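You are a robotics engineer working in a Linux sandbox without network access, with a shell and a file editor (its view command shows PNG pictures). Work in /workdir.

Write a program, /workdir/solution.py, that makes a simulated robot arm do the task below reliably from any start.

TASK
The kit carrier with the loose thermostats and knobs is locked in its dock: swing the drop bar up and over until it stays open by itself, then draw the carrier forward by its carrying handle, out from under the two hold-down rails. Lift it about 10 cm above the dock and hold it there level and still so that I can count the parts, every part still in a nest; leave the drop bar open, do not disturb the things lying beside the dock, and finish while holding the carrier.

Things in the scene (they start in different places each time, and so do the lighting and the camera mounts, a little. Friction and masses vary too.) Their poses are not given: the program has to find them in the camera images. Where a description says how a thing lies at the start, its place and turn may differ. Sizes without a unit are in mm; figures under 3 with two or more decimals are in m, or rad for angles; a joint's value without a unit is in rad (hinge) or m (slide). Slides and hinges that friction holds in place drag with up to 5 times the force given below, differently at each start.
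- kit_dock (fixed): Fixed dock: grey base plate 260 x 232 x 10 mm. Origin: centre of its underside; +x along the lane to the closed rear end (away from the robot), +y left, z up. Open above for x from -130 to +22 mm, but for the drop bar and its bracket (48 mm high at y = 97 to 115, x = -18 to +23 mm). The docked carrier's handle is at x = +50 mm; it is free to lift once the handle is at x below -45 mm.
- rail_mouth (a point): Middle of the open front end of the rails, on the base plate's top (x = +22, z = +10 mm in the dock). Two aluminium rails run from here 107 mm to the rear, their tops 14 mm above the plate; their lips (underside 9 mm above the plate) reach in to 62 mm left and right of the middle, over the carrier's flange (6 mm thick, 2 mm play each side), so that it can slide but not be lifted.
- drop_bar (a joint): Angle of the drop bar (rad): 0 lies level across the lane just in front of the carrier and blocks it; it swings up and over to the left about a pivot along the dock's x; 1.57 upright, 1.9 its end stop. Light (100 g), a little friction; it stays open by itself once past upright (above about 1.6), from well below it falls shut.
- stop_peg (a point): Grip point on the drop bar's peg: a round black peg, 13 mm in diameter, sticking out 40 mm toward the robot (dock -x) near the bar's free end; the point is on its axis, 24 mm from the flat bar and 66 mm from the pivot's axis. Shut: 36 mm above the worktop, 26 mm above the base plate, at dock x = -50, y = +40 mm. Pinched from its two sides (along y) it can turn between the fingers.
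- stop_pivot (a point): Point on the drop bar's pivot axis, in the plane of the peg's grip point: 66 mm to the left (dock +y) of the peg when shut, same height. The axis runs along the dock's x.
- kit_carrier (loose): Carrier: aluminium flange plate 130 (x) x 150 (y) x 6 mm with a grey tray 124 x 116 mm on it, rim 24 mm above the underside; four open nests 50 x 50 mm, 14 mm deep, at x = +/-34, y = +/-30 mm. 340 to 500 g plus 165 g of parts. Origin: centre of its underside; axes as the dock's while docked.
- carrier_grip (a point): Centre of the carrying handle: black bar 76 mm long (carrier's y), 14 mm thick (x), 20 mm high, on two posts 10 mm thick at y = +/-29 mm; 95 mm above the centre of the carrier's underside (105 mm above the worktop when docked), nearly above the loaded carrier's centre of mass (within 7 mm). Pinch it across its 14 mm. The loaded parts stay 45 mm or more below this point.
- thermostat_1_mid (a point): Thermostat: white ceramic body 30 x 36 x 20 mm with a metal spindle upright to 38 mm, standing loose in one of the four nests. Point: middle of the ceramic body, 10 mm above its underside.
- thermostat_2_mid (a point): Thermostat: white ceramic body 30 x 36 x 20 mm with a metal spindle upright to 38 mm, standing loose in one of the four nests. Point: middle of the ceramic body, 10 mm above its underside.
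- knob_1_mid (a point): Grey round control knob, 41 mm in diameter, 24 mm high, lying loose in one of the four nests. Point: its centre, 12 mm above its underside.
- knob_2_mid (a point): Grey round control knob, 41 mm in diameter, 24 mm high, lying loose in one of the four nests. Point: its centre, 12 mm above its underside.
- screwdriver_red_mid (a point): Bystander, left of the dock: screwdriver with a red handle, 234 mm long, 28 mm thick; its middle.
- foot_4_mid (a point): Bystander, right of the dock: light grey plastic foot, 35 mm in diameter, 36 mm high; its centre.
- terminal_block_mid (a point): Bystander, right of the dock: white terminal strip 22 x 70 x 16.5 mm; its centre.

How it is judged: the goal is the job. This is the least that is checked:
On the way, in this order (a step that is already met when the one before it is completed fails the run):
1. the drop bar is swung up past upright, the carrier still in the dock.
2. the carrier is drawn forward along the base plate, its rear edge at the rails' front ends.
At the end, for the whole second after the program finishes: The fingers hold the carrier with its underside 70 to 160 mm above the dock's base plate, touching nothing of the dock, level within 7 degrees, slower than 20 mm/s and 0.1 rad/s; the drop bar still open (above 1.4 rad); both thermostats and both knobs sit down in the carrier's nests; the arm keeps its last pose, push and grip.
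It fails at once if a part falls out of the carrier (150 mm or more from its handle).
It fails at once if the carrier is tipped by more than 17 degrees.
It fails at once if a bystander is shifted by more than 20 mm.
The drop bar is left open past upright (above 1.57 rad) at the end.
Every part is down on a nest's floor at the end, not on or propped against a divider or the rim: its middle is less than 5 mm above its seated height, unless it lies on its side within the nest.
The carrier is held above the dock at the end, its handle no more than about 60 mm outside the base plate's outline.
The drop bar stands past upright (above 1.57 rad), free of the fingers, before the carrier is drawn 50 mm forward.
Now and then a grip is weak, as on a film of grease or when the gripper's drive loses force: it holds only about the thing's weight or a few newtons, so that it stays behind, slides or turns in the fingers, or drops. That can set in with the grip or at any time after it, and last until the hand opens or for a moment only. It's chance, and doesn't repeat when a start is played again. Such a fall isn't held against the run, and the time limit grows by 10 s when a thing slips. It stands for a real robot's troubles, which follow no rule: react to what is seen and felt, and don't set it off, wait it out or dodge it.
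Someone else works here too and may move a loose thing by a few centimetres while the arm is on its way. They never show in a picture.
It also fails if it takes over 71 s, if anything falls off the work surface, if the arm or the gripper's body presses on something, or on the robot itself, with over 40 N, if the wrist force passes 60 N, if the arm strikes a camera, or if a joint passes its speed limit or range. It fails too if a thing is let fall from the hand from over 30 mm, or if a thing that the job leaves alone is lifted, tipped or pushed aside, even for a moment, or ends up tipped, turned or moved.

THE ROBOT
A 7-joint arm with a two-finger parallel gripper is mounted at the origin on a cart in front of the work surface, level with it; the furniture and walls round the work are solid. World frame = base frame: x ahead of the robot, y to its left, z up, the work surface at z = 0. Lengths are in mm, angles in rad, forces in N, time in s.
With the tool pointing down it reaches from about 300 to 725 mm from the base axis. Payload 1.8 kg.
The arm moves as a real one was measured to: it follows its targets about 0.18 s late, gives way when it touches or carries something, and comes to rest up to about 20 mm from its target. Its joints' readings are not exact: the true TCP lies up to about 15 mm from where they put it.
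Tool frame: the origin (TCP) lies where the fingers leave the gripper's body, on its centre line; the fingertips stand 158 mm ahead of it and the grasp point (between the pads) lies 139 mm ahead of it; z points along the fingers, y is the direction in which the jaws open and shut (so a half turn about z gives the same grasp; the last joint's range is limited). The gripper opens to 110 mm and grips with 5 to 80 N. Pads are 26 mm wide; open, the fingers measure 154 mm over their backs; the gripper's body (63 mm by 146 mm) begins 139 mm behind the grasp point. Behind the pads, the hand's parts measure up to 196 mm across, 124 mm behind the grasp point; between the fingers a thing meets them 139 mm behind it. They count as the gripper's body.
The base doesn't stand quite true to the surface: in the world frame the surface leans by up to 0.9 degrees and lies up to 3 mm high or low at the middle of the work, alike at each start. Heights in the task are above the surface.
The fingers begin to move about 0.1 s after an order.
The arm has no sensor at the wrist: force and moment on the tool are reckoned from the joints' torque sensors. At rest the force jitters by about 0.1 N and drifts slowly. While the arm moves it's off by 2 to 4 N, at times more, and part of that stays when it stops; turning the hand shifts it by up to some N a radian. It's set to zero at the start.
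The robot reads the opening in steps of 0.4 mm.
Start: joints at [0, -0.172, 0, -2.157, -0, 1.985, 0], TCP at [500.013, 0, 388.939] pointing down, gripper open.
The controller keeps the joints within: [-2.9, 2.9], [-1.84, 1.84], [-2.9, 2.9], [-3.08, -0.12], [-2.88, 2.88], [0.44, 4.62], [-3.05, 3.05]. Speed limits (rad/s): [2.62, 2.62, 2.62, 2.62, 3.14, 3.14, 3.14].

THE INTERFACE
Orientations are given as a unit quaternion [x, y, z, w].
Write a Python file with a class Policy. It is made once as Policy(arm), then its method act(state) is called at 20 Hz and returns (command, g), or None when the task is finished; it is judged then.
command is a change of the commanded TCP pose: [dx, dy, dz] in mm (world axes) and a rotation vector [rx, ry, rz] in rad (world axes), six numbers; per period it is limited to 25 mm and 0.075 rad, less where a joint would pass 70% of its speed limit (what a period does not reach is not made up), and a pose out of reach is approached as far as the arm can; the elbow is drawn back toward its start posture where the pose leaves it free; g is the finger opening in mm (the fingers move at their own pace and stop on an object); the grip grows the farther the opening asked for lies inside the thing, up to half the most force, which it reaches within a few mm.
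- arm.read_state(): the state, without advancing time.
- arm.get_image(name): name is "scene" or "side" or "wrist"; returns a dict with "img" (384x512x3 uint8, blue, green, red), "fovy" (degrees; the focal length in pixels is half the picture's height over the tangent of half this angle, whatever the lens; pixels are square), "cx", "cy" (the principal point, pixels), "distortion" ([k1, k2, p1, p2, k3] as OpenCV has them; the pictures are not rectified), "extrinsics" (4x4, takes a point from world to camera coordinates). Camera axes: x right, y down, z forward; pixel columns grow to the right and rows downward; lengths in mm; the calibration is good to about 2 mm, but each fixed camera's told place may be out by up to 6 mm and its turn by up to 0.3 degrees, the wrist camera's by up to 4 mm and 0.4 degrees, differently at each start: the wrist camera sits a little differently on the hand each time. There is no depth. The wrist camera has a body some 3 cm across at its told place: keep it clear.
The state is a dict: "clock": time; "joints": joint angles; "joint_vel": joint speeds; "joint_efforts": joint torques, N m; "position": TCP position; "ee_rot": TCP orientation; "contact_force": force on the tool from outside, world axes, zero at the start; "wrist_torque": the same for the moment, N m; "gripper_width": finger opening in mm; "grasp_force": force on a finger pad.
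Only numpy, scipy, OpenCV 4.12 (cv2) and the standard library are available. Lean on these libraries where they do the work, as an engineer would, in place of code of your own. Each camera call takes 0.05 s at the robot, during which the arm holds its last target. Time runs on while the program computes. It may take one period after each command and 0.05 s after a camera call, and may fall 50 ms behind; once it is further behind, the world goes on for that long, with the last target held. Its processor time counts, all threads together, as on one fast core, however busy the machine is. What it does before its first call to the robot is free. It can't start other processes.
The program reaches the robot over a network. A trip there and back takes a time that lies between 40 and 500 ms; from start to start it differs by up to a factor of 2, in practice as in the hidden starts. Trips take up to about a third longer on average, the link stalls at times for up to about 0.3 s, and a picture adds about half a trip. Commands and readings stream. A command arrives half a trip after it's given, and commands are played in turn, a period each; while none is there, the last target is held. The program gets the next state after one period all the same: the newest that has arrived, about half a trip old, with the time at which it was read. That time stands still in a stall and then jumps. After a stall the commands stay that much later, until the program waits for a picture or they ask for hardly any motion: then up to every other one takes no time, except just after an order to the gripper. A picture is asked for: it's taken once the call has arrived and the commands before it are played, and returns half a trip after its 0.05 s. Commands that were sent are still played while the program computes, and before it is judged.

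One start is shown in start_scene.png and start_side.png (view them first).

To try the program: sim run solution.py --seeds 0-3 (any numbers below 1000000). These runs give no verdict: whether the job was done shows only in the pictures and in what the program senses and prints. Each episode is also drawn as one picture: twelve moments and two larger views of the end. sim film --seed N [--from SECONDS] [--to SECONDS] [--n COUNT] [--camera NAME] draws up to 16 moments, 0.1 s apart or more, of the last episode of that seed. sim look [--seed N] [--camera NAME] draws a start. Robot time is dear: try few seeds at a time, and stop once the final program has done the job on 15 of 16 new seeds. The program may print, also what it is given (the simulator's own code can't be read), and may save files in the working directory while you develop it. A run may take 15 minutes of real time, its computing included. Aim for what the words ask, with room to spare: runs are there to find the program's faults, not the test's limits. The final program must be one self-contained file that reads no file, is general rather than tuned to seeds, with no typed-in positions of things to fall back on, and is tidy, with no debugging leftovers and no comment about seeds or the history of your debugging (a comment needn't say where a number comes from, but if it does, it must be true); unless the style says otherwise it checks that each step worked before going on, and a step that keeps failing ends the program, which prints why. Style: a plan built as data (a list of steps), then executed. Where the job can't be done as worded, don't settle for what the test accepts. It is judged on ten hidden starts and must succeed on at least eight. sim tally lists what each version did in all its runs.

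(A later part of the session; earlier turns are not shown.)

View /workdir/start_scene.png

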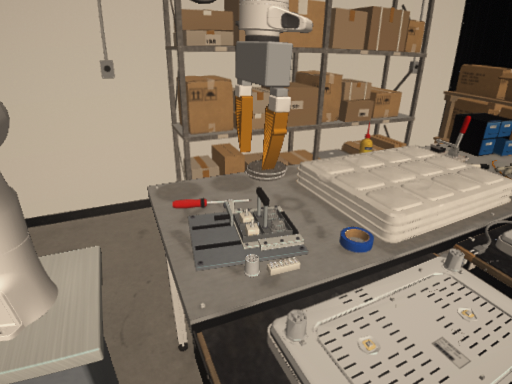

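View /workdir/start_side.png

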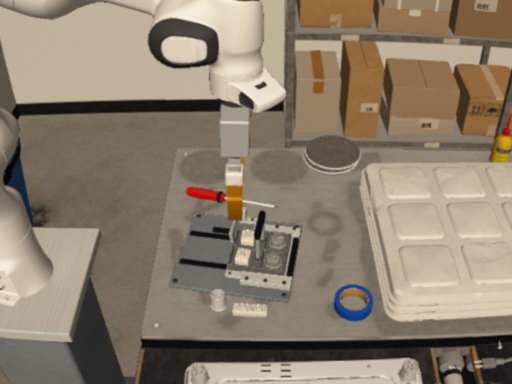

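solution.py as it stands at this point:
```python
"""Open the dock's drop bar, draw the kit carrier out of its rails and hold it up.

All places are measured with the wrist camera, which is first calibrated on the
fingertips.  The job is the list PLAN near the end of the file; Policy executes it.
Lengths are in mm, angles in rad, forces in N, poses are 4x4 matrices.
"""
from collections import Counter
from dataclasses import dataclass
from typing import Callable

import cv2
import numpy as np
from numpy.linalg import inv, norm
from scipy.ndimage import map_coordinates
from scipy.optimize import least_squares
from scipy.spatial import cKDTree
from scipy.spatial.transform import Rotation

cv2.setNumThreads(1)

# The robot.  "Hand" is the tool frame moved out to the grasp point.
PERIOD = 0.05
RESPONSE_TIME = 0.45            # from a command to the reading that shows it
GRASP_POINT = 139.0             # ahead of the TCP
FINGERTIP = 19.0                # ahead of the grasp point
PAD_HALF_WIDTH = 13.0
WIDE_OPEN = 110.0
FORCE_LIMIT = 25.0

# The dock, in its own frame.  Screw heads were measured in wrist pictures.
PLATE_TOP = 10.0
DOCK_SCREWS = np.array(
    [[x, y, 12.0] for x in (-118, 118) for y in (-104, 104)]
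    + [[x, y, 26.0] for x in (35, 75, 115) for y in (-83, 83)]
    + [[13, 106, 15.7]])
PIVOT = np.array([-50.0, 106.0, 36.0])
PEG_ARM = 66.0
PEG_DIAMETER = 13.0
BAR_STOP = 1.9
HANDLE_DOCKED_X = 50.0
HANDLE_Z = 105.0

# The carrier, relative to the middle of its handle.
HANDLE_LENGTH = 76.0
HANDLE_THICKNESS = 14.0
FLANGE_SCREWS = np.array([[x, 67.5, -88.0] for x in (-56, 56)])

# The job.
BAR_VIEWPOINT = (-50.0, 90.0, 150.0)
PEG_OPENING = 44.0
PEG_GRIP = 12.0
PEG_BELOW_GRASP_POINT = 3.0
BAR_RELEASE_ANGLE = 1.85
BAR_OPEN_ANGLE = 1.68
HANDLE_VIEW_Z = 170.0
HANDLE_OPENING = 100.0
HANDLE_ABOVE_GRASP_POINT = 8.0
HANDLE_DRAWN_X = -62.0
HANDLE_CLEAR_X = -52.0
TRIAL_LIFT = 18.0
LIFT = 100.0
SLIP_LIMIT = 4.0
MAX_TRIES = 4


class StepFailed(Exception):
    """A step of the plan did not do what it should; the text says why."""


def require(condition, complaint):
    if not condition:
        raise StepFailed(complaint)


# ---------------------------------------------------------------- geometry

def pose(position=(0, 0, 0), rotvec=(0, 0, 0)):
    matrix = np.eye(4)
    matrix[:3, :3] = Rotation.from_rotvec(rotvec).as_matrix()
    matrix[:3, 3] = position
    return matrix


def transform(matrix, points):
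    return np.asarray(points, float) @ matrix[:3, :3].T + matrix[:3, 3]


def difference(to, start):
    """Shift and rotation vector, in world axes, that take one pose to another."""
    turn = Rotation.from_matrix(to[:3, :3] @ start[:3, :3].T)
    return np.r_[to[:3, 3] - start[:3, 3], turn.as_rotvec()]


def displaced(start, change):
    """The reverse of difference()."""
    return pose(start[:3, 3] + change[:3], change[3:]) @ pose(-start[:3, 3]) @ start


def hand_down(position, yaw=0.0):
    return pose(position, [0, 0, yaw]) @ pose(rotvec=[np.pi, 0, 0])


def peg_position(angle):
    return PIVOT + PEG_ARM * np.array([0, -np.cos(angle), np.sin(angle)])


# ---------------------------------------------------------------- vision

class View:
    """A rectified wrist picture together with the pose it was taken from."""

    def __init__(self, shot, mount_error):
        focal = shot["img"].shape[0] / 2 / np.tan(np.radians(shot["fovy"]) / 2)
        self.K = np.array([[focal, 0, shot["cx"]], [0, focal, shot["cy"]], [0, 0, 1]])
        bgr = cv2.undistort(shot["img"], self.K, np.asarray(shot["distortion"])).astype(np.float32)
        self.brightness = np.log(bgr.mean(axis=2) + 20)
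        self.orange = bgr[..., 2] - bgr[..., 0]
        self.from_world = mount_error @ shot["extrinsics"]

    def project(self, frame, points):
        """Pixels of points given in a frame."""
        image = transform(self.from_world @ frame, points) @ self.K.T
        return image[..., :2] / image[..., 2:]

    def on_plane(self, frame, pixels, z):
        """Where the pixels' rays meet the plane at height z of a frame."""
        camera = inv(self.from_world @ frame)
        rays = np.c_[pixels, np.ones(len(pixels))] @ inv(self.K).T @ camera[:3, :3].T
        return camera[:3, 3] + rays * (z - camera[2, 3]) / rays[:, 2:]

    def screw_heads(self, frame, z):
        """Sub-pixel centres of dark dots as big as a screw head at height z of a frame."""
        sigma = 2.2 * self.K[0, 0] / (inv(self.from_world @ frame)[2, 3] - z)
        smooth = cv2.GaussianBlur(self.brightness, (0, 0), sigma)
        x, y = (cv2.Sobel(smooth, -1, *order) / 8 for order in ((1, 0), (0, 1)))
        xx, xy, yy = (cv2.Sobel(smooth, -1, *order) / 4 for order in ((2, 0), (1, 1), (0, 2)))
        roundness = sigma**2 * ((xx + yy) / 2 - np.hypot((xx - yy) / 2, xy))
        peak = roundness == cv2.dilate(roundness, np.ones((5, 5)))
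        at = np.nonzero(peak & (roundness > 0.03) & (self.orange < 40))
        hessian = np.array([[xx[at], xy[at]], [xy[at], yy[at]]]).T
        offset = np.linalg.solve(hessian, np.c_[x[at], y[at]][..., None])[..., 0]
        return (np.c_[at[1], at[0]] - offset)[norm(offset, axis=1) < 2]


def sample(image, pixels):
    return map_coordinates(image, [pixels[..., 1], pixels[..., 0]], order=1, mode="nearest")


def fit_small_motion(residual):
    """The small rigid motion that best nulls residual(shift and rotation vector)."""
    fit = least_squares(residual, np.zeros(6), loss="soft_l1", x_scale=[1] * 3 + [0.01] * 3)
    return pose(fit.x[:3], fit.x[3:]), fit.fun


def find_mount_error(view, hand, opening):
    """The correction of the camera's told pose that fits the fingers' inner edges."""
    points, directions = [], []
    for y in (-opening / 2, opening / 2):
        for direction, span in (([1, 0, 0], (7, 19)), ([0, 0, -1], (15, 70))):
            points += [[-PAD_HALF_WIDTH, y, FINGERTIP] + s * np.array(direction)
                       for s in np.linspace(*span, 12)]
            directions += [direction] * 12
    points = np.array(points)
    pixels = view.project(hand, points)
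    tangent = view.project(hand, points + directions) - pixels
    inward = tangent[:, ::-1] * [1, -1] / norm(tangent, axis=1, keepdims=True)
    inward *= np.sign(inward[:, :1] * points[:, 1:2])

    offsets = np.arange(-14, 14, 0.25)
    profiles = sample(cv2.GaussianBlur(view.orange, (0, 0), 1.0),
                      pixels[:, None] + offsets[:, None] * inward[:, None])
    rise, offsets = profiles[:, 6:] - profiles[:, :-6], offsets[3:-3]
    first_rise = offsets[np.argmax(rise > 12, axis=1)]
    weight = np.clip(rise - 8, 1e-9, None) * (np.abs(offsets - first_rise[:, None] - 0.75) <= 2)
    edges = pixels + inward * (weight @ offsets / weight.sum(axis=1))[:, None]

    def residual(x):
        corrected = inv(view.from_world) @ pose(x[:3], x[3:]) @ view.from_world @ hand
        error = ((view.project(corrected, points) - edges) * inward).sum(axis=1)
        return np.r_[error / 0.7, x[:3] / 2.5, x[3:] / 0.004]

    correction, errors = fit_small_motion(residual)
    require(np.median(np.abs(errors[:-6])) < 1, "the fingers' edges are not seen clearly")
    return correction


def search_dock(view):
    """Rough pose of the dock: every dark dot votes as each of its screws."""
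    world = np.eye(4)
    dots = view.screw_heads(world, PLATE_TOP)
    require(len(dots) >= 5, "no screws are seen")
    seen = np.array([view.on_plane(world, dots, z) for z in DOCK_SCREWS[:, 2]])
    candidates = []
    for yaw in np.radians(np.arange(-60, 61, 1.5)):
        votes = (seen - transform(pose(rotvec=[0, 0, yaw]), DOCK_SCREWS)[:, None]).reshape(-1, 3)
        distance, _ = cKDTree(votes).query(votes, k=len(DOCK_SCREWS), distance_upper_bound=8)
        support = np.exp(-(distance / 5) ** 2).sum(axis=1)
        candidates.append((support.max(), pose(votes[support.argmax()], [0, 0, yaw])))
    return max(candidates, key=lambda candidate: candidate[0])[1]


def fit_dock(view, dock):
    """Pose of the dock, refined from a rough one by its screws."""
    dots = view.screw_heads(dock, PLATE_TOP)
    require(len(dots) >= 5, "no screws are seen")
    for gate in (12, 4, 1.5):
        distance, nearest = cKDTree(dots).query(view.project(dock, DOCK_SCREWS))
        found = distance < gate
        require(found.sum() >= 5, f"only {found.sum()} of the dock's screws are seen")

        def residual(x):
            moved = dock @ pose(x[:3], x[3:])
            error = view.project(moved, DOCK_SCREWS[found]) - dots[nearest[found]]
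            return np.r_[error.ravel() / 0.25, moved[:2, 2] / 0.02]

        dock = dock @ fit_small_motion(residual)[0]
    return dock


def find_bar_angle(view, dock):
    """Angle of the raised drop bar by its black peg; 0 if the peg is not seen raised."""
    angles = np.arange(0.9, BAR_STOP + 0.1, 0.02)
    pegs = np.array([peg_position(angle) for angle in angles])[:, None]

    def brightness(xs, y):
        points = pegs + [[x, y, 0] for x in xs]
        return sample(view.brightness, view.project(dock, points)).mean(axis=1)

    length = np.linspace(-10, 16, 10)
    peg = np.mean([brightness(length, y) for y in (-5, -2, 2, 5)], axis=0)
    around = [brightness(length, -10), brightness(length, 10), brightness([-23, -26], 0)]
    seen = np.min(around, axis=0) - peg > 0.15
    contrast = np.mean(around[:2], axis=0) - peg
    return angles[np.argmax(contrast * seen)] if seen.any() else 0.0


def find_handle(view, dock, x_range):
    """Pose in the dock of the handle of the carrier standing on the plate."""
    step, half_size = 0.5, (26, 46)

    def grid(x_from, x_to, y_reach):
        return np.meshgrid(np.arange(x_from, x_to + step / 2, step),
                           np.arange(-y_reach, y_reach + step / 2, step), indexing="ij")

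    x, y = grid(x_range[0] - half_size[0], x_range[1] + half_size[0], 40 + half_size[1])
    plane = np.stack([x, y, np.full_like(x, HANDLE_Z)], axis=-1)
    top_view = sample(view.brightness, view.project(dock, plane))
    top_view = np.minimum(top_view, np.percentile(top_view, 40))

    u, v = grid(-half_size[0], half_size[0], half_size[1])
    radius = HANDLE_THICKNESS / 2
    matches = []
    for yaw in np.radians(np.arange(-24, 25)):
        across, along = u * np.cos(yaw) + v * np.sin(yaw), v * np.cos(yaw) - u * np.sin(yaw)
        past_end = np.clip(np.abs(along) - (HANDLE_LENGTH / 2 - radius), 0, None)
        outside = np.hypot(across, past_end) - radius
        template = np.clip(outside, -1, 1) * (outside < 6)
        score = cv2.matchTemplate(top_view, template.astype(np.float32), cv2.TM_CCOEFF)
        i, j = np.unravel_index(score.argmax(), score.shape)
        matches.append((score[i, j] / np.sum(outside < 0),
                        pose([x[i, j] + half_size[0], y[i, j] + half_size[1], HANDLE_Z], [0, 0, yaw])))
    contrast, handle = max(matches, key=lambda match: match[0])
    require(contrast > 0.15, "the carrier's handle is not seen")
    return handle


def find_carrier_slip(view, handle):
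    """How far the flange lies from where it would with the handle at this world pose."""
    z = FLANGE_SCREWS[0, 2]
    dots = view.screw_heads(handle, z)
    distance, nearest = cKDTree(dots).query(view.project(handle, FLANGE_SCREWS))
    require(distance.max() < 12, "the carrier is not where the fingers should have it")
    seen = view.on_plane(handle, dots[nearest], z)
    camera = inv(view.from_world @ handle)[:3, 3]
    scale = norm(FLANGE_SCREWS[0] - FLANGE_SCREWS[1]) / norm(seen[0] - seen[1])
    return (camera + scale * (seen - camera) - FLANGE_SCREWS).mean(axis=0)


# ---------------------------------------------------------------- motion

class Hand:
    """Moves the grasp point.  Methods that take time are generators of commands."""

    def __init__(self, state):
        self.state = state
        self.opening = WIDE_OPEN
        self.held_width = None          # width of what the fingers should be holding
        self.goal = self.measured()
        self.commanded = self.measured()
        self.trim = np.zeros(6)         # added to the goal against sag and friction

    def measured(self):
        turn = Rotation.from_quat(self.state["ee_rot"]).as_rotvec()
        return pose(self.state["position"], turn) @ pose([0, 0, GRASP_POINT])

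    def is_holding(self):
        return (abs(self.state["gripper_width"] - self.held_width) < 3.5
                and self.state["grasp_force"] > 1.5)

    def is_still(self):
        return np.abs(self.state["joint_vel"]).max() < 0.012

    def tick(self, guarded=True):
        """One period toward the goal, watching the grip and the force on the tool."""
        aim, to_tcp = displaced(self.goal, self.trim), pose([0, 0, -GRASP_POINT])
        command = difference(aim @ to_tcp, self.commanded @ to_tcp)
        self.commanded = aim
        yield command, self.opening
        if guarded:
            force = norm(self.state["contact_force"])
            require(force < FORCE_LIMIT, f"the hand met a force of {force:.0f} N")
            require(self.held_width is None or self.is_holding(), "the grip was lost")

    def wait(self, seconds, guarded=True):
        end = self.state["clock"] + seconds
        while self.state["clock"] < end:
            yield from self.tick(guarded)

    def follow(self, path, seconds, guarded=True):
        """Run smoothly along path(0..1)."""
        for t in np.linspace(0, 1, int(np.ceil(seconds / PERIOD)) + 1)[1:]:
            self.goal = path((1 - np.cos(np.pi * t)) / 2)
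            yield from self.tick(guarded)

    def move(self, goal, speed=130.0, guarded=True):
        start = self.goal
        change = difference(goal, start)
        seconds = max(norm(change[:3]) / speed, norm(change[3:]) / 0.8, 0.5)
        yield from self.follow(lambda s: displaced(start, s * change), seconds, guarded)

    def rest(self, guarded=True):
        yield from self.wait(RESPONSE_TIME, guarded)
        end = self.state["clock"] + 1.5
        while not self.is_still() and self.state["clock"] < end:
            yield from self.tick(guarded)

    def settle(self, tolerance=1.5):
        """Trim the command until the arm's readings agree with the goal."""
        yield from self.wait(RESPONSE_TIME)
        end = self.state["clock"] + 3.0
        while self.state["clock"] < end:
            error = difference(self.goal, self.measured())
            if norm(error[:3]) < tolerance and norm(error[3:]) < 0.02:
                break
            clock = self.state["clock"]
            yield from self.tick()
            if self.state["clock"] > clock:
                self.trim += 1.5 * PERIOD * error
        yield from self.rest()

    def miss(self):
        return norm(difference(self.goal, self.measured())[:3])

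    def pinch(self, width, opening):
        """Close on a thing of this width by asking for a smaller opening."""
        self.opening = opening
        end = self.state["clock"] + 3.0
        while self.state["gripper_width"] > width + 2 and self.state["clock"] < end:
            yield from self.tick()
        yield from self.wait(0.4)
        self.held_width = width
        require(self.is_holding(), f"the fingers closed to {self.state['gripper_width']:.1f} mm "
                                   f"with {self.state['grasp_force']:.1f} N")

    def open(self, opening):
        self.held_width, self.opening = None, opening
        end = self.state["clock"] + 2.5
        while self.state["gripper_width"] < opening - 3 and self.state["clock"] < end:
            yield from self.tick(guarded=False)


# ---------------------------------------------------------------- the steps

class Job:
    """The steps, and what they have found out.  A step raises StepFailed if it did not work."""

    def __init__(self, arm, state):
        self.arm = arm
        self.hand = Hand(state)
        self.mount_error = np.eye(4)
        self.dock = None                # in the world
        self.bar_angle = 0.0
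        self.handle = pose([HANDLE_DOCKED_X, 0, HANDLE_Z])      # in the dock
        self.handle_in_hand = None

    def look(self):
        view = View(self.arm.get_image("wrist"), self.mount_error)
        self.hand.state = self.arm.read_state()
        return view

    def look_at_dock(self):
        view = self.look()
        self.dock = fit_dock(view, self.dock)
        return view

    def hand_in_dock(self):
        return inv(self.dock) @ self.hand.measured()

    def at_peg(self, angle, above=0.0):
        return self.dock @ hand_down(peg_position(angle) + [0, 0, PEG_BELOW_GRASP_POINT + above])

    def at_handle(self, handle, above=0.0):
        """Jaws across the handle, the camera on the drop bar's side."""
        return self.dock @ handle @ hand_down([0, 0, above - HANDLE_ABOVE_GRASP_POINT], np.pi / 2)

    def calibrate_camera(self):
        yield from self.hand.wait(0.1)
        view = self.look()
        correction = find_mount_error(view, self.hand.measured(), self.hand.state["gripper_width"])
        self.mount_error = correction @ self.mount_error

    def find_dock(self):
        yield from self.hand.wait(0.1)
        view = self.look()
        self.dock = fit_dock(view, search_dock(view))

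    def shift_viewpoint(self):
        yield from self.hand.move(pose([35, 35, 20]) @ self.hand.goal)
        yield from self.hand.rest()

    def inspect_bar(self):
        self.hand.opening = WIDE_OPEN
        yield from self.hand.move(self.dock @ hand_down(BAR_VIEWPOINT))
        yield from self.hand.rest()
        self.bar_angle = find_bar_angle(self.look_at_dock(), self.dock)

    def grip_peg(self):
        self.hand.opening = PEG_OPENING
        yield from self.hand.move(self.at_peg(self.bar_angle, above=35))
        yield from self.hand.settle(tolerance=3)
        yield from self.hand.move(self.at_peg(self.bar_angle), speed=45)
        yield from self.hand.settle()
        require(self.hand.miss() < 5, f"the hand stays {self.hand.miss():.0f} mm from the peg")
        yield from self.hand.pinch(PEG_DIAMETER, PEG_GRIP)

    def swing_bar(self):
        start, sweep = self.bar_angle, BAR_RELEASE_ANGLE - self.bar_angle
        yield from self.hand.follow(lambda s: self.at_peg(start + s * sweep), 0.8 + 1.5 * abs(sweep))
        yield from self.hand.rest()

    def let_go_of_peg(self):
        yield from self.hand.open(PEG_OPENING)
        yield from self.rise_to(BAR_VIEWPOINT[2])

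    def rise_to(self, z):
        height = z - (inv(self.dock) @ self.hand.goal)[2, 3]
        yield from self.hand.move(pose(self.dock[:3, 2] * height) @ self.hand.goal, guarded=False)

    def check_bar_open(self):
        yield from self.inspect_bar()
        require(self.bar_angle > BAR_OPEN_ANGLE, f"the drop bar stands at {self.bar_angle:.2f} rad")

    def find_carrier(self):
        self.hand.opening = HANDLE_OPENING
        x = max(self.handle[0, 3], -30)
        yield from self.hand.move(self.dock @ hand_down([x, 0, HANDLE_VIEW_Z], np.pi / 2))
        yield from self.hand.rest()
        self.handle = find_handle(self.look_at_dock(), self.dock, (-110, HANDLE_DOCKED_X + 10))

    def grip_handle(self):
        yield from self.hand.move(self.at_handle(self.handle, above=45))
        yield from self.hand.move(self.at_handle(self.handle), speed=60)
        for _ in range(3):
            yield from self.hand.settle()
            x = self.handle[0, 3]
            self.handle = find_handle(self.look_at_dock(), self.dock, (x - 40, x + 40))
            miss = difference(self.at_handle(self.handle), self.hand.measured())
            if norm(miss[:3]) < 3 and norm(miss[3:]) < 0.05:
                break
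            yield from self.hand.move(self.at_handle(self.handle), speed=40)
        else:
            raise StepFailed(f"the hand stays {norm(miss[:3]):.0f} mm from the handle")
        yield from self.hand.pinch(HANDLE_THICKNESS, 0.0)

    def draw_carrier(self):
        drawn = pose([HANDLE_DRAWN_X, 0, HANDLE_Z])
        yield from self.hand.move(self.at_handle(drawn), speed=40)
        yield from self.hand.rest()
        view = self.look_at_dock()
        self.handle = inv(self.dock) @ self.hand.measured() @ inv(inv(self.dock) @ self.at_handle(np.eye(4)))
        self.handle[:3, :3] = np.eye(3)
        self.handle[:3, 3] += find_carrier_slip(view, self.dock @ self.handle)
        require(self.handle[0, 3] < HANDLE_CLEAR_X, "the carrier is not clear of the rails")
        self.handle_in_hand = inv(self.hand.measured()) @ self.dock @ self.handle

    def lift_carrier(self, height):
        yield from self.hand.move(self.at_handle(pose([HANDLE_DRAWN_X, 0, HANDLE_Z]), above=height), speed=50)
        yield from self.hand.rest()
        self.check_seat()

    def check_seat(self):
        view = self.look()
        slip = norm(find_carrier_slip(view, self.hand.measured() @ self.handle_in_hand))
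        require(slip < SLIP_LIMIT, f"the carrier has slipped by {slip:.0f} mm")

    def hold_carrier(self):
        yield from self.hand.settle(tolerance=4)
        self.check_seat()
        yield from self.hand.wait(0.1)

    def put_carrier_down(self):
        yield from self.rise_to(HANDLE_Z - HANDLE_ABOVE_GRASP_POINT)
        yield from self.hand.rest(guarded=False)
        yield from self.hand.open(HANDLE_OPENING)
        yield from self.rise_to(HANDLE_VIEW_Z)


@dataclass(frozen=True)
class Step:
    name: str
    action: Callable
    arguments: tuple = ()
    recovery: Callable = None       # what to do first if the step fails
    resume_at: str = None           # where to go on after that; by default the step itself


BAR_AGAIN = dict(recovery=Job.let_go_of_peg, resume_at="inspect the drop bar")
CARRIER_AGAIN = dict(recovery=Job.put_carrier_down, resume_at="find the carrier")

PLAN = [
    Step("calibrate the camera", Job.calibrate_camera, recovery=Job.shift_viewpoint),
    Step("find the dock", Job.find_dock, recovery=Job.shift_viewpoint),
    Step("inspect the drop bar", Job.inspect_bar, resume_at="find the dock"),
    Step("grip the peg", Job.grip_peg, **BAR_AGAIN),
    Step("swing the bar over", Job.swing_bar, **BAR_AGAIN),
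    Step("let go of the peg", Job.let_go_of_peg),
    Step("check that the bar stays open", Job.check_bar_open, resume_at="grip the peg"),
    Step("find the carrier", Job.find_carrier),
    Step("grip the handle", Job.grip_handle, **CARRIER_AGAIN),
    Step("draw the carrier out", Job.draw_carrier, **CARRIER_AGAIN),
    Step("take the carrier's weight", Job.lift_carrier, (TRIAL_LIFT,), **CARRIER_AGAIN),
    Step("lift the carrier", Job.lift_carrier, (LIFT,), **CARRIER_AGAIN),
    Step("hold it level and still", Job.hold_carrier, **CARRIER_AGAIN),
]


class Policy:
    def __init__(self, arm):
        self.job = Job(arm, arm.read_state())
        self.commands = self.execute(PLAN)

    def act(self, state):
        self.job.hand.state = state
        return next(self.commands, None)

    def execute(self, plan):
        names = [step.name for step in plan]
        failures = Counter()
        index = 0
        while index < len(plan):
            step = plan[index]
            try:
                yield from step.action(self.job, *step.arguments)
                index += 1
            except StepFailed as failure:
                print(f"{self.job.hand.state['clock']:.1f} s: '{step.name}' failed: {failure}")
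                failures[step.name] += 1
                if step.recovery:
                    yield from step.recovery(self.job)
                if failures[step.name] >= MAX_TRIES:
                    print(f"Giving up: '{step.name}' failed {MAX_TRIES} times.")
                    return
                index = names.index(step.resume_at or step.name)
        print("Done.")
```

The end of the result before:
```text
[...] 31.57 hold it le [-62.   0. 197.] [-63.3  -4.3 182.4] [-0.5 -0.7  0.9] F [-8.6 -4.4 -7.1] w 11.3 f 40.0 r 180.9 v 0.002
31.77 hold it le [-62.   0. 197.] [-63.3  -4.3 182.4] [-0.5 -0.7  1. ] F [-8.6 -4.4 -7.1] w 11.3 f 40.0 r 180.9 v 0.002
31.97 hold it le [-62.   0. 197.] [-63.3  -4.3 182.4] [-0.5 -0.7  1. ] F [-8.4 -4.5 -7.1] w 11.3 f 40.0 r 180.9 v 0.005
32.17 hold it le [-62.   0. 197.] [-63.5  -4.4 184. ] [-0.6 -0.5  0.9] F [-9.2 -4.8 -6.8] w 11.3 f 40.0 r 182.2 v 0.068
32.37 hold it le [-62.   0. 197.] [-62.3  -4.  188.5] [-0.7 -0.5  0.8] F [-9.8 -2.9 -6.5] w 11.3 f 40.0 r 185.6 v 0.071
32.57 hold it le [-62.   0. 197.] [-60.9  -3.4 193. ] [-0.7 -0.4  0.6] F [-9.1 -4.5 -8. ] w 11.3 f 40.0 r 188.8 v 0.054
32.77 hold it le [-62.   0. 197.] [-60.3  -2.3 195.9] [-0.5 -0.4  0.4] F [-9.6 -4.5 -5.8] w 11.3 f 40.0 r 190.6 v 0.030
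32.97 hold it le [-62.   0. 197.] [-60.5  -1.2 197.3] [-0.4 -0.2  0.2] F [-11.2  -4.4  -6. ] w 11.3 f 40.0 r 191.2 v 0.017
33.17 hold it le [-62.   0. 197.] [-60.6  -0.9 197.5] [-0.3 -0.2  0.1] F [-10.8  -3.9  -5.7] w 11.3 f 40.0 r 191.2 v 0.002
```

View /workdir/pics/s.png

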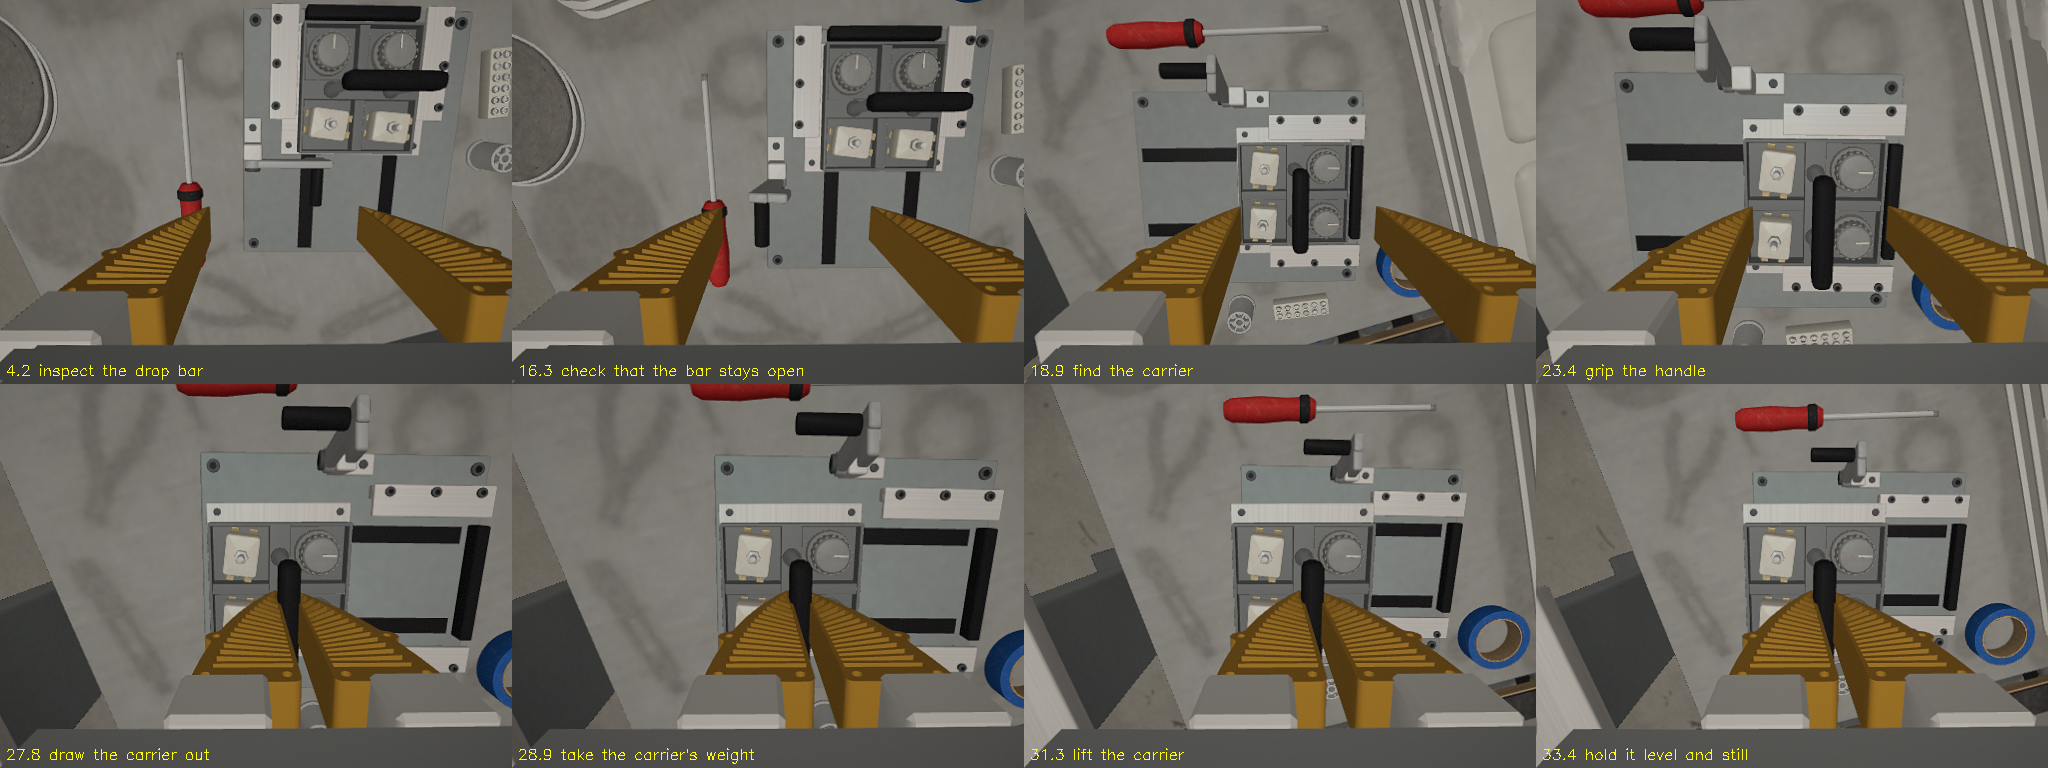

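```bash
cd /workdir; python3 - <<'E'
s=open('solution.py').read()
def rep(a,b):
    global s
    assert s.count(a)==1,a
    s=s.replace(a,b)
rep("FORCE_LIMIT = 25.0","FORCE_LIMIT = 22.0              # change of the tool force since the last picture\nTRIM_LIMIT = np.array([30.0] * 3 + [0.06] * 3)")
rep("[[x, 67.5, -88.0] for x in (-56, 56)]","[[x, 67.0, -88.0] for x in (-55, 55)]")
a=s.index("# The job."); b=s.index("class StepFailed")
s=s[:a]+'''# The job.
BAR_VIEWPOINT = (-50.0, 90.0, 165.0)
PEG_OPENING = 44.0
PEG_SQUEEZE = 2.5               # a light grip, so that the peg can turn in it
HAND_ON_PEG = np.array([-2.0, 0.0, 3.0])
SWING_END = BAR_STOP + 0.1      # the arm is soft and stays short of its goal
BAR_OPEN_ANGLE = 1.7
HANDLE_VIEW_Z = 175.0
HANDLE_OPENING = 100.0
HANDLE_GRIP_Z = HANDLE_Z - 8.0
HANDLE_DRAWN_X = -63.0
HANDLE_CLEAR_X = -51.0
TRIAL_LIFT = 28.0               # the arm's sag under the load takes about half of it
LIFT = 100.0
MAX_SINK = 8.0
MAX_TILT = np.radians(4)
MAX_TRIES = 4


'''+s[b:]
rep('''def find_carrier_slip(view, handle):
    """How far the flange lies from where it would with the handle at this world pose."""''','''def find_flange_offset(view, handle):
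    """How far the flange lies from where it would with the handle at this world pose."""''')
rep('''    distance, nearest = cKDTree(dots).query(view.project(handle, FLANGE''','''    distance, nearest = cKDTree(dots).query(view.project(handle, FLANGE''')
a=s.index("class Hand:"); b=s.index("class Policy:")
s=s[:a]+'''class Hand:
    """Moves the grasp point.  Methods that take time are generators of commands."""

    def __init__(self, state):
        self.state = state
        self.opening = WIDE_OPEN
        self.goal = self.measured()
        self.commanded = self.measured()
        self.trim = np.zeros(6)         # added to the goal against sag and friction
        self.force_zero = np.zeros(3)
        self.grip = None                # (width, least pad force) of the grip being watched
        self.grip_good_at = 0.0

    def measured(self):
        turn = Rotation.from_quat(self.state["ee_rot"]).as_rotvec()
        return pose(self.state["position"], turn) @ pose([0, 0, GRASP_POINT])

    def miss(self):
        return difference(self.goal, self.measured())

    def is_still(self):
        return np.abs(self.state["joint_vel"]).max() < 0.012

    def watch(self):
        """Fail on an unexpected force, or on a grip that is weak or gone."""
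        force = norm(self.state["contact_force"] - self.force_zero)
        require(force < FORCE_LIMIT, f"the hand met a force of {force:.0f} N")
        if self.grip:
            width, pad_force = self.state["gripper_width"], self.state["grasp_force"]
            if abs(width - self.grip[0]) < 4.5 and pad_force > self.grip[1]:
                self.grip_good_at = self.state["clock"]
            require(self.state["clock"] - self.grip_good_at < 0.12,
                    f"the grip does not hold ({width:.1f} mm, {pad_force:.1f} N)")

    def tick(self, guarded=True):
        """One period toward the goal."""
        aim, to_tcp = displaced(self.goal, self.trim), pose([0, 0, -GRASP_POINT])
        command = difference(aim @ to_tcp, self.commanded @ to_tcp)
        self.commanded = aim
        yield command, self.opening
        if guarded:
            self.watch()

    def wait(self, seconds, guarded=True, until=lambda: False):
        end = self.state["clock"] + seconds
        while self.state["clock"] < end and not until():
            yield from self.tick(guarded)

    def follow(self, path, seconds, guarded=True):
        """Run smoothly along path(0..1)."""
        for t in np.linspace(0, 1, int(np.ceil(seconds / PERIOD)) + 1)[1:]:
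            self.goal = path((1 - np.cos(np.pi * t)) / 2)
            yield from self.tick(guarded)

    def move(self, goal, speed=120.0, guarded=True):
        start = self.goal
        change = difference(goal, start)
        seconds = max(norm(change[:3]) / speed, norm(change[3:]) / 0.8, 0.5)
        yield from self.follow(lambda s: displaced(start, s * change), seconds, guarded)

    def rest(self, guarded=True):
        yield from self.wait(RESPONSE_TIME, guarded)
        yield from self.wait(1.5, guarded, until=self.is_still)

    def settle(self, tolerance):
        """Trim the command until the arm's readings agree with the goal."""
        yield from self.rest()
        for _ in range(int(3.0 / PERIOD)):
            miss, clock = self.miss(), self.state["clock"]
            if norm(miss[:3]) < tolerance and norm(miss[3:]) < 0.025:
                break
            yield from self.tick()
            if self.state["clock"] > clock:
                self.trim = np.clip(self.trim + 1.5 * PERIOD * miss, -TRIM_LIMIT, TRIM_LIMIT)
        yield from self.wait(1.0, until=self.is_still)

    def drop_trim(self):
        """Forget the trim without moving the commanded pose."""
        self.goal, self.trim = displaced(self.goal, self.trim), np.zeros(6)

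    def pinch(self, width, squeeze, least_force):
        """Close on a thing of this width, and watch the grip from then on."""
        self.opening = width - squeeze
        yield from self.wait(3.0, until=lambda: self.state["gripper_width"] < width + 2)
        yield from self.wait(0.4)
        self.grip = (width, least_force)
        self.watch()

    def open(self, opening):
        self.grip, self.opening = None, opening
        yield from self.wait(2.5, False, until=lambda: self.state["gripper_width"] > opening - 3)


# ---------------------------------------------------------------- the steps

HAND_ON_HANDLE = hand_down([0, 0, HANDLE_GRIP_Z - HANDLE_Z], np.pi / 2)   # camera to the left
DRAWN_HANDLE = pose([HANDLE_DRAWN_X, 0, HANDLE_Z])


class Job:
    """The steps, and what they have found out.  A step raises StepFailed if it did not work."""

    def __init__(self, arm, state):
        self.arm = arm
        self.hand = Hand(state)
        self.mount_error = np.eye(4)
        self.dock = None                                        # in the world
        self.bar_angle = 0.0
        self.handle = pose([HANDLE_DOCKED_X, 0, HANDLE_Z])      # in the dock
        self.level_axis = None          # the hand's axis with the held carrier on the plate
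        self.level_offset = None        # the flange's offset in the hand at that time

    def look(self):
        view = View(self.arm.get_image("wrist"), self.mount_error)
        self.hand.state = self.arm.read_state()
        self.hand.force_zero = np.array(self.hand.state["contact_force"])
        return view

    def look_at_dock(self):
        """A picture that also renews the dock's pose: the arm's error changes with its posture."""
        view = self.look()
        self.dock = fit_dock(view, self.dock)
        return view

    def look_at_handle(self):
        x = self.handle[0, 3]
        view = self.look_at_dock()
        self.handle = find_handle(view, self.dock, (x - 55, min(x + 55, HANDLE_DOCKED_X + 10)))

    def look_at_flange(self):
        view = self.look()
        return find_flange_offset(view, self.held_handle())

    def held_handle(self):
        return self.hand.measured() @ inv(HAND_ON_HANDLE)

    def at_peg(self, angle, above=0.0):
        return self.dock @ hand_down(peg_position(angle) + HAND_ON_PEG + [0, 0, above])

    def at_handle(self, handle, above=0.0):
        return self.dock @ pose([0, 0, above]) @ handle @ HAND_ON_HANDLE

    def move_to_height(self, z):
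        height = z - (inv(self.dock) @ self.hand.goal)[2, 3]
        yield from self.hand.move(pose(self.dock[:3, 2] * height) @ self.hand.goal, guarded=False)

    def calibrate_camera(self):
        yield from self.hand.rest()
        view = self.look()
        correction = find_mount_error(view, self.hand.measured(), self.hand.state["gripper_width"])
        self.mount_error = correction @ self.mount_error

    def find_dock(self):
        yield from self.hand.tick()
        view = self.look()
        self.dock = fit_dock(view, search_dock(view))

    def inspect_bar(self):
        self.hand.opening = WIDE_OPEN
        yield from self.hand.move(self.dock @ hand_down(BAR_VIEWPOINT))
        yield from self.hand.rest()
        view = self.look_at_dock()
        self.bar_angle = find_bar_angle(view, self.dock)

    def grip_peg(self):
        self.hand.opening = PEG_OPENING
        yield from self.hand.move(self.at_peg(self.bar_angle, above=35))
        yield from self.hand.settle(tolerance=4)
        yield from self.hand.move(self.at_peg(self.bar_angle), speed=45)
        yield from self.hand.settle(tolerance=2)
        miss = norm(self.hand.miss()[:3])
        require(miss < 5, f"the hand stays {miss:.0f} mm from the peg")
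        yield from self.hand.pinch(PEG_DIAMETER, PEG_SQUEEZE, least_force=0.3)

    def swing_bar(self):
        start, sweep = self.bar_angle, SWING_END - self.bar_angle
        yield from self.hand.follow(lambda s: self.at_peg(start + s * sweep), 0.8 + 1.5 * sweep)
        yield from self.hand.rest()

    def let_go_of_peg(self):
        yield from self.hand.open(PEG_OPENING)
        self.hand.drop_trim()
        yield from self.move_to_height(BAR_VIEWPOINT[2])

    def check_bar_open(self):
        yield from self.inspect_bar()
        require(self.bar_angle > BAR_OPEN_ANGLE, f"the drop bar stands at {self.bar_angle:.2f} rad")

    def find_carrier(self):
        self.hand.opening = HANDLE_OPENING
        yield from self.hand.move(self.at_handle(self.handle, above=HANDLE_VIEW_Z - HANDLE_GRIP_Z))
        yield from self.hand.rest()
        self.look_at_handle()

    def grip_handle(self):
        yield from self.hand.move(self.at_handle(self.handle, above=50))
        for _ in range(3):
            yield from self.hand.move(self.at_handle(self.handle), speed=55)
            yield from self.hand.settle(tolerance=1.8)
            self.look_at_handle()
            miss = difference(self.at_handle(self.handle), self.hand.measured())
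            if norm(miss[:3]) < 3.5 and norm(miss[3:]) < 0.05:
                break
        else:
            raise StepFailed(f"the hand stays {norm(miss[:3]):.0f} mm from the handle")
        yield from self.hand.pinch(HANDLE_THICKNESS, HANDLE_THICKNESS, least_force=1.0)

    def draw_carrier(self):
        yield from self.hand.move(self.at_handle(DRAWN_HANDLE), speed=40)
        yield from self.hand.rest()
        self.level_offset = self.look_at_flange()
        self.level_axis = self.hand.measured()[:3, 2]
        x = transform(inv(self.dock) @ self.held_handle(), self.level_offset)[0]
        require(x < HANDLE_CLEAR_X, f"the carrier is not clear of the rails (x = {x:.0f} mm)")

    def check_carrier_level(self):
        """Fail if the carrier has sunk or turned in the fingers; returns how far it has moved."""
        slip = self.look_at_flange() - self.level_offset
        tilt = (norm(slip[:2]) / -FLANGE_SCREWS[0, 2]
                + norm(self.hand.measured()[:3, 2] - self.level_axis))
        require(abs(slip[2]) < MAX_SINK, f"the carrier has slid {-slip[2]:.0f} mm in the fingers")
        require(tilt < MAX_TILT, f"the carrier is tilted by up to {np.degrees(tilt):.0f} degrees")
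        return slip

    def take_weight(self):
        yield from self.hand.move(self.at_handle(DRAWN_HANDLE, above=TRIAL_LIFT), speed=40)
        yield from self.hand.rest()
        self.check_carrier_level()

    def lift_carrier(self):
        sag = self.hand.miss()[2]
        self.hand.goal, self.hand.trim[2] = pose([0, 0, -sag]) @ self.hand.goal, self.hand.trim[2] + sag
        yield from self.hand.move(self.at_handle(DRAWN_HANDLE, above=LIFT), speed=55)
        yield from self.hand.settle(tolerance=10)
        miss = norm(self.hand.miss()[:3])
        require(miss < 20, f"the carrier stays {miss:.0f} mm from its place above the dock")

    def hold_still(self):
        before = self.check_carrier_level()
        yield from self.hand.wait(0.3)
        creep = norm(self.check_carrier_level() - before)
        require(creep < 1.0, f"the carrier is still moving in the fingers, by {creep:.1f} mm")
        yield from self.hand.tick()

    def shift_viewpoint(self):
        yield from self.hand.move(pose([25, 35, 15]) @ self.hand.goal, guarded=False)
        yield from self.hand.rest(guarded=False)

    def put_carrier_down(self):
        """Set the carrier on the plate if it is still in the fingers, then let go and rise."""
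        def in_fingers():
            return HANDLE_THICKNESS / 2 < self.hand.state["gripper_width"] < 2 * HANDLE_THICKNESS

        self.hand.drop_trim()
        for command in chain(self.move_to_height(HANDLE_GRIP_Z), self.hand.rest(guarded=False)):
            yield command
            if not in_fingers():
                break
        yield from self.hand.open(HANDLE_OPENING)
        self.handle = pose([(inv(self.dock) @ self.held_handle())[0, 3], 0, HANDLE_Z])
        yield from self.move_to_height(HANDLE_VIEW_Z)


@dataclass(frozen=True)
class Step:
    name: str
    action: Callable
    recovery: Callable = None       # what to do first if the step fails
    resume_at: str = None           # where to go on after that; by default the step itself


PLAN = [
    Step("calibrate the camera", Job.calibrate_camera, Job.shift_viewpoint),
    Step("find the dock", Job.find_dock, Job.shift_viewpoint),
    Step("inspect the bar", Job.inspect_bar, Job.shift_viewpoint, "find the dock"),
    Step("grip the peg", Job.grip_peg, Job.let_go_of_peg, "inspect the bar"),
    Step("swing the bar over", Job.swing_bar, Job.let_go_of_peg, "inspect the bar"),
    Step("let go of the peg", Job.let_go_of_peg),
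    Step("check that the bar stays open", Job.check_bar_open, None, "inspect the bar"),
    Step("find the carrier", Job.find_carrier, Job.shift_viewpoint),
    Step("grip the handle", Job.grip_handle, Job.put_carrier_down, "find the carrier"),
    Step("draw the carrier out", Job.draw_carrier, Job.put_carrier_down, "find the carrier"),
    Step("take its weight", Job.take_weight, Job.put_carrier_down, "find the carrier"),
    Step("lift it", Job.lift_carrier, Job.put_carrier_down, "find the carrier"),
    Step("hold it level and still", Job.hold_still, Job.put_carrier_down, "find the carrier"),
]


'''+s[b:]
rep("step.action(self.job, *step.arguments)","step.action(self.job)")
rep("from typing import","from itertools import chain\nfrom typing import")
open('solution.py','w').write(s)
E
sed -i 's/find_carrier_slip/find_flange_offset/' hooks.py
cat solution.py hooks.py > dev.py; sim run dev.py --seeds 1-3
```

```text
seed 1: ran (32.53 s, 0.24 s of it while the program computed)
  peaks (forces smoothed over 0.04 s; joint_speed as a share of its limit): {'wrist_N': 7.56, 'joint_speed': 0.43}
  printed:
    0.6 calibrate the camera | err [-0. -0. -0. -0.  0. -0.] trim [0. 0. 0. 0. 0. 0.] F [ 0.01  0.05 -0.06] w 110.0 f 0.0
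         fit_dock [617.98 111.5    4.15] [-0.81 -0.61 14.94] (0.01s)
    0.8 find the dock | err [ 0.  0.  0.  0. -0.  0.] trim [0. 0. 0. 0. 0. 0.] F [-0.1   0.09 -0.04] w 110.0 f 0.0
         fit_dock [619.75 115.96   6.91] [-0.61 -0.97 15.1 ] (0.01s)
         find_bar_angle 0.0 (0.00s)
    4.8 inspect the bar | err [-6.4  -1.54 -1.26  0.32  0.5   0.67] trim [0. 0. 0. 0. 0. 0.] F [-0.18  3.49 -0.88] w 110.0 f 0.0
    9.0 grip the peg | err [-0.52  2.34  0.4   0.07  0.11 -0.02] trim [ 2.08 -1.22  0.13 -0.04 -0.4   0.69] F [0.19 2.92 1.19] w 10.6 f 9.5
    13.2 swing the bar over | err [ 3.23 -7.67  4.64  0.13 -0.96  1.3 ] trim [ 2.08 -1.22  0.13 -0.04 -0.4   0.69] F [2.87 0.83 2.97] w 10.6 f 10.7
    14.1 let go of the peg | err [  5.81  -0.63 -42.86   0.08  -0.52   0.98] trim [0. 0. 0. 0. 0. 0.] F [ 1.91  2.52 -0.81] w 43.8 f 0.0
         fit_dock [619.77 116.23   6.89] [-0.54 -0.97 15.1 ] (0.01s)
         find_bar_angle 1.84 (0.00s)
    15.3 check that the bar stays open | err [ 9.18 -1.62 -0.84 -0.4  -1.42 -0.61] trim [0. 0. 0. 0. 0. 0.] F [-0.03  2.75  0.28] w 110.0 f 0.0
         fit_dock [619.42 113.02   5.07] [-0.98 -0.99 14.98] (0.01s)
         find_handle [ 49.5  -1.5 105. ] [0. 0. 0.] (0.06s)
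    17.9 find the carrier | err [-1.79  0.78 -2.44  0.45 -0.39 -0.87] trim [0. 0. 0. 0. 0. 0.] F [ 0.42 10.09  0.3 ] w 100.2 f 0.0
         fit_dock [618.46 115.1    4.96] [-0.99 -0.94 15.14] (0.01s)
         find_handle [ 49.5  -3.  105. ] [0. 0. 0.] (0.06s)
    23.6 grip the handle | err [ 0.39 -0.4  -0.19 -0.12 -0.09  0.05] trim [-0.67 -5.11  4.7  -1.19 -1.51  1.01] F [1.08 9.63 1.16] w 11.7 f 40.0
         find_flange_offset [-0.26  4.85 -0.23] (0.01s)
    27.1 draw the carrier out | err [ 0.94  0.59  0.6  -0.22  0.02 -0.07] trim [-0.67 -5.11  4.7  -1.19 -1.51  1.01] F [2.08 8.33 0.01] w 11.7 f 40.0
         find_flange_offset [-0.22  4.37 -0.67] (0.00s)
    28.4 take its weight | err [  1.54  -0.2  -10.8   -0.18  -0.64   0.02] trim [-0.67 -5.11  4.7  -1.19 -1.51  1.01] F [ 2.22  8.83 -6.37] w 11.7 f 40.0
    30.4 lift it | err [-1.41 -3.25 -2.66 -0.38 -0.6   0.04] trim [-0.67 -5.11 15.5  -1.19 -1.51  1.01] F [ 0.25 10.4  -6.  ] w 11.7 f 40.0
         find_flange_offset [-0.25  4.35 -0.69] (0.01s)
         find_flange_offset [-0.25  4.34 -0.7 ] (0.00s)
    31.2 hold it level and still | err [-1.45 -3.26 -2.68 -0.38 -0.6   0.04] trim [-0.67 -5.11 15.5  -1.19 -1.51  1.01] F [ 0.27 10.65 -6.14] w 11.7 f 40.0
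    Done.
    /workdir/data/run_214267885.pkl
seed 2: ran (32.05 s, 0.25 s of it while the program computed)
  peaks (forces smoothed over 0.04 s; joint_speed as a share of its limit): {'wrist_N': 8.87, 'joint_speed': 0.45}
  printed:
    0.6 calibrate the camera | err [-0.  0.  0.  0. -0.  0.] trim [0. 0. 0. 0. 0. 0.] F [ 0.12 -0.09 -0.08] w 110.0 f 0.0
         fit_dock [536.92 149.11   1.51] [ -0.33  -0.8  -14.65] (0.01s)
    0.9 find the dock | err [-0. -0.  0.  0.  0. -0.] trim [0. 0. 0. 0. 0. 0.] F [ 0.11 -0.13 -0.11] w 110.0 f 0.0
         fit_dock [538.48 154.48   6.08] [  0.07  -1.22 -14.48] (0.02s)
         find_bar_angle 0.0 (0.00s)
    5.3 inspect the bar | err [-6.08 -4.08 -0.98 -0.28  0.46  0.73] trim [0. 0. 0. 0. 0. 0.] F [ 2.13 -1.46  2.66] w 110.0 f 0.0
    9.4 grip the peg | err [ 0.48  1.73  0.9  -0.04 -0.05 -0.05] trim [ 2.11 -0.09  0.02  0.13 -0.44  0.75] F [-0.34 -1.22 -1.98] w 10.6 f 9.5
    13.7 swing the bar over | err [ 0.31 -5.59  4.72  0.17 -1.34  1.54] trim [ 2.11 -0.09  0.02  0.13 -0.44  0.75] F [-2.92 -3.37  4.22] w 10.6 f 10.9
    14.6 let go of the peg | err [  6.15  -0.62 -39.28  -0.2   -0.68   0.88] trim [0. 0. 0. 0. 0. 0.] F [ 1.5  -0.26 -0.9 ] w 43.8 f 0.0
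         fit_dock [538.54 154.72   6.03] [  0.1   -1.17 -14.47] (0.01s)
         find_bar_angle 1.9 (0.00s)
    15.8 check that the bar stays open | err [ 9.07  0.1  -3.09 -0.89 -0.73 -0.63] trim [0. 0. 0. 0. 0. 0.] F [-0.39  0.38  1.13] w 110.0 f 0.0
         fit_dock [537.54 152.66   3.97] [ -0.29  -1.07 -14.54] (0.01s)
         find_handle [ 49.5  -0.5 105. ] [0. 0. 0.] (0.06s)
    18.4 find the carrier | err [-0.16 -1.31 -2.32 -0.05 -0.96 -0.69] trim [0. 0. 0. 0. 0. 0.] F [-0.15  2.31  1.11] w 100.2 f 0.0
         fit_dock [536.58 154.21   3.95] [ -0.1   -1.1  -14.38] (0.01s)
         find_handle [ 49.5  -1.5 105. ] [0. 0. 0.] (0.06s)
    22.3 grip the handle | err [ 0.54  0.52  0.26 -0.04  0.26 -0.31] trim [ 1.71  0.37  0.1   0.19 -0.56  0.4 ] F [-1.45  0.72  0.84] w 11.7 f 40.0
         find_flange_offset [ 0.01  1.46 -1.02] (0.00s)
    25.8 draw the carrier out | err [ 9.3  -1.45  1.62  0.33  0.04  1.35] trim [ 1.71  0.37  0.1   0.19 -0.56  0.4 ] F [1.37 1.09 0.73] w 11.7 f 40.0
         find_flange_offset [ 0.14  1.71 -0.84] (0.01s)
    27.1 take its weight | err [  5.33  -0.25 -16.03   0.29   0.01   1.51] trim [ 1.71  0.37  0.1   0.19 -0.56  0.4 ] F [-1.72 -0.7  -6.1 ] w 11.7 f 40.0
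    30.0 lift it | err [ 1.35 -0.47 -2.65  0.05  0.05  0.76] trim [ 0.45  1.2  17.5   0.16 -0.53 -0.4 ] F [-0.97  0.41 -6.28] w 11.7 f 40.0
         find_flange_offset [ 0.02  1.73 -0.83] (0.00s)
         find_flange_offset [ 0.04  1.74 -0.77] (0.00s)
    30.7 hold it level and still | err [ 1.36 -0.45 -2.57  0.05  0.04  0.73] trim [ 0.45  1.2  17.5   0.16 -0.53 -0.4 ] F [-0.98  0.41 -6.23] w 11.7 f 40.0
    Done.
    /workdir/data/run_214267863.pkl
seed 3: ran (31.93 s, 0.26 s of it while the program computed)
  peaks (forces smoothed over 0.04 s; joint_speed as a share of its limit): {'wrist_N': 8.13, 'joint_speed': 0.44}
  printed:
    0.6 calibrate the camera | err [-0. -0. -0. -0.  0. -0.] trim [0. 0. 0. 0. 0. 0.] F [-0.25 -0.12  0.13] w 110.0 f 0.0
         fit_dock [603.48 133.09   3.38] [-0.47 -0.9   2.14] (0.02s)
    0.8 find the dock | err [-0.  0.  0. -0.  0.  0.] trim [0. 0. 0. 0. 0. 0.] F [-0.23 -0.19  0.03] w 110.0 f 0.0
         fit_dock [604.92 137.86   6.33] [-0.25 -1.21  2.37] (0.01s)
         find_bar_angle 0.0 (0.00s)
    5.1 inspect the bar | err [-5.97 -3.27 -1.12 -0.09  0.39  0.71] trim [0. 0. 0. 0. 0. 0.] F [-1.91 -0.71 -1.42] w 110.0 f 0.0
    9.2 grip the peg | err [-0.48  2.03  0.44 -0.11  0.04 -0.15] trim [ 1.39 -0.01  0.12  0.19 -0.24  0.45] F [-0.37  0.8  -3.55] w 10.6 f 9.6
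    13.4 swing the bar over | err [ 1.23 -7.06  4.42  0.25 -1.1   1.2 ] trim [ 1.39 -0.01  0.12  0.19 -0.24  0.45] F [-1.44 -2.12  0.04] w 10.6 f 10.3
    14.3 let go of the peg | err [  6.    -1.32 -43.46  -0.08  -0.71   1.02] trim [0. 0. 0. 0. 0. 0.] F [-0.66 -0.89 -3.78] w 43.8 f 0.0
         fit_dock [604.92 138.11   6.44] [-0.22 -1.12  2.35] (0.01s)
         find_bar_angle 1.86 (0.00s)
    15.5 check that the bar stays open | err [11.62 -0.14 -3.91 -0.59 -1.01 -0.66] trim [0. 0. 0. 0. 0. 0.] F [-0.06 -1.74 -1.82] w 110.0 f 0.0
         fit_dock [604.37 134.9    4.39] [-0.7  -1.01  2.24] (0.01s)
         find_handle [ 49.   -0.5 105. ] [0. 0. 0.] (0.06s)
    18.1 find the carrier | err [-1.05 -0.39 -2.36  0.2  -0.64 -0.81] trim [0. 0. 0. 0. 0. 0.] F [-1.9  -0.39 -1.45] w 100.2 f 0.0
         fit_dock [603.51 136.78   4.38] [-0.67 -0.97  2.4 ] (0.01s)
         find_handle [ 49.   0. 105.] [0. 0. 0.] (0.06s)
    22.1 grip the handle | err [ 0.92  1.72 -0.6   0.35  0.22 -0.22] trim [ 2.73 -1.03  0.29 -0.38 -0.95  0.66] F [-2.48 -0.64  1.32] w 11.7 f 40.0
         find_flange_offset [-0.32  0.86  0.  ] (0.01s)
    25.6 draw the carrier out | err [ 8.46  0.25  0.29  0.15 -0.07  1.62] trim [ 2.73 -1.03  0.29 -0.38 -0.95  0.66] F [-1.2   0.74 -0.25] w 11.7 f 40.0
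         find_flange_offset [-0.15  0.34 -0.47] (0.00s)
    26.9 take its weight | err [  6.32   0.37 -16.24   0.15  -0.24   1.72] trim [ 2.73 -1.03  0.29 -0.38 -0.95  0.66] F [-1.76 -0.99 -8.6 ] w 11.7 f 40.0
    29.9 lift it | err [ 1.51 -0.83 -2.29 -0.15 -0.05  0.74] trim [ 0.82 -0.02 18.12 -0.29 -0.8  -0.46] F [-1.17  0.39 -7.26] w 11.7 f 40.0
         find_flange_offset [-0.2   0.35 -0.51] (0.00s)
         find_flange_offset [-0.17  0.35 -0.41] (0.00s)
    30.6 hold it level and still | err [ 1.49 -0.81 -2.04 -0.15 -0.07  0.69] trim [ 0.82 -0.02 18.12 -0.29 -0.8  -0.46] F [-0.8   0.03 -6.93] w 11.7 f 40.0
    Done.
    /workdir/data/run_214267235.pkl
seed 1 drawn, picture: /workdir/pics/film_6_1.png
seed 2 drawn, picture: /workdir/pics/film_6_2.png
seed 3 drawn, picture: /workdir/pics/film_6_3.png
3 run
```

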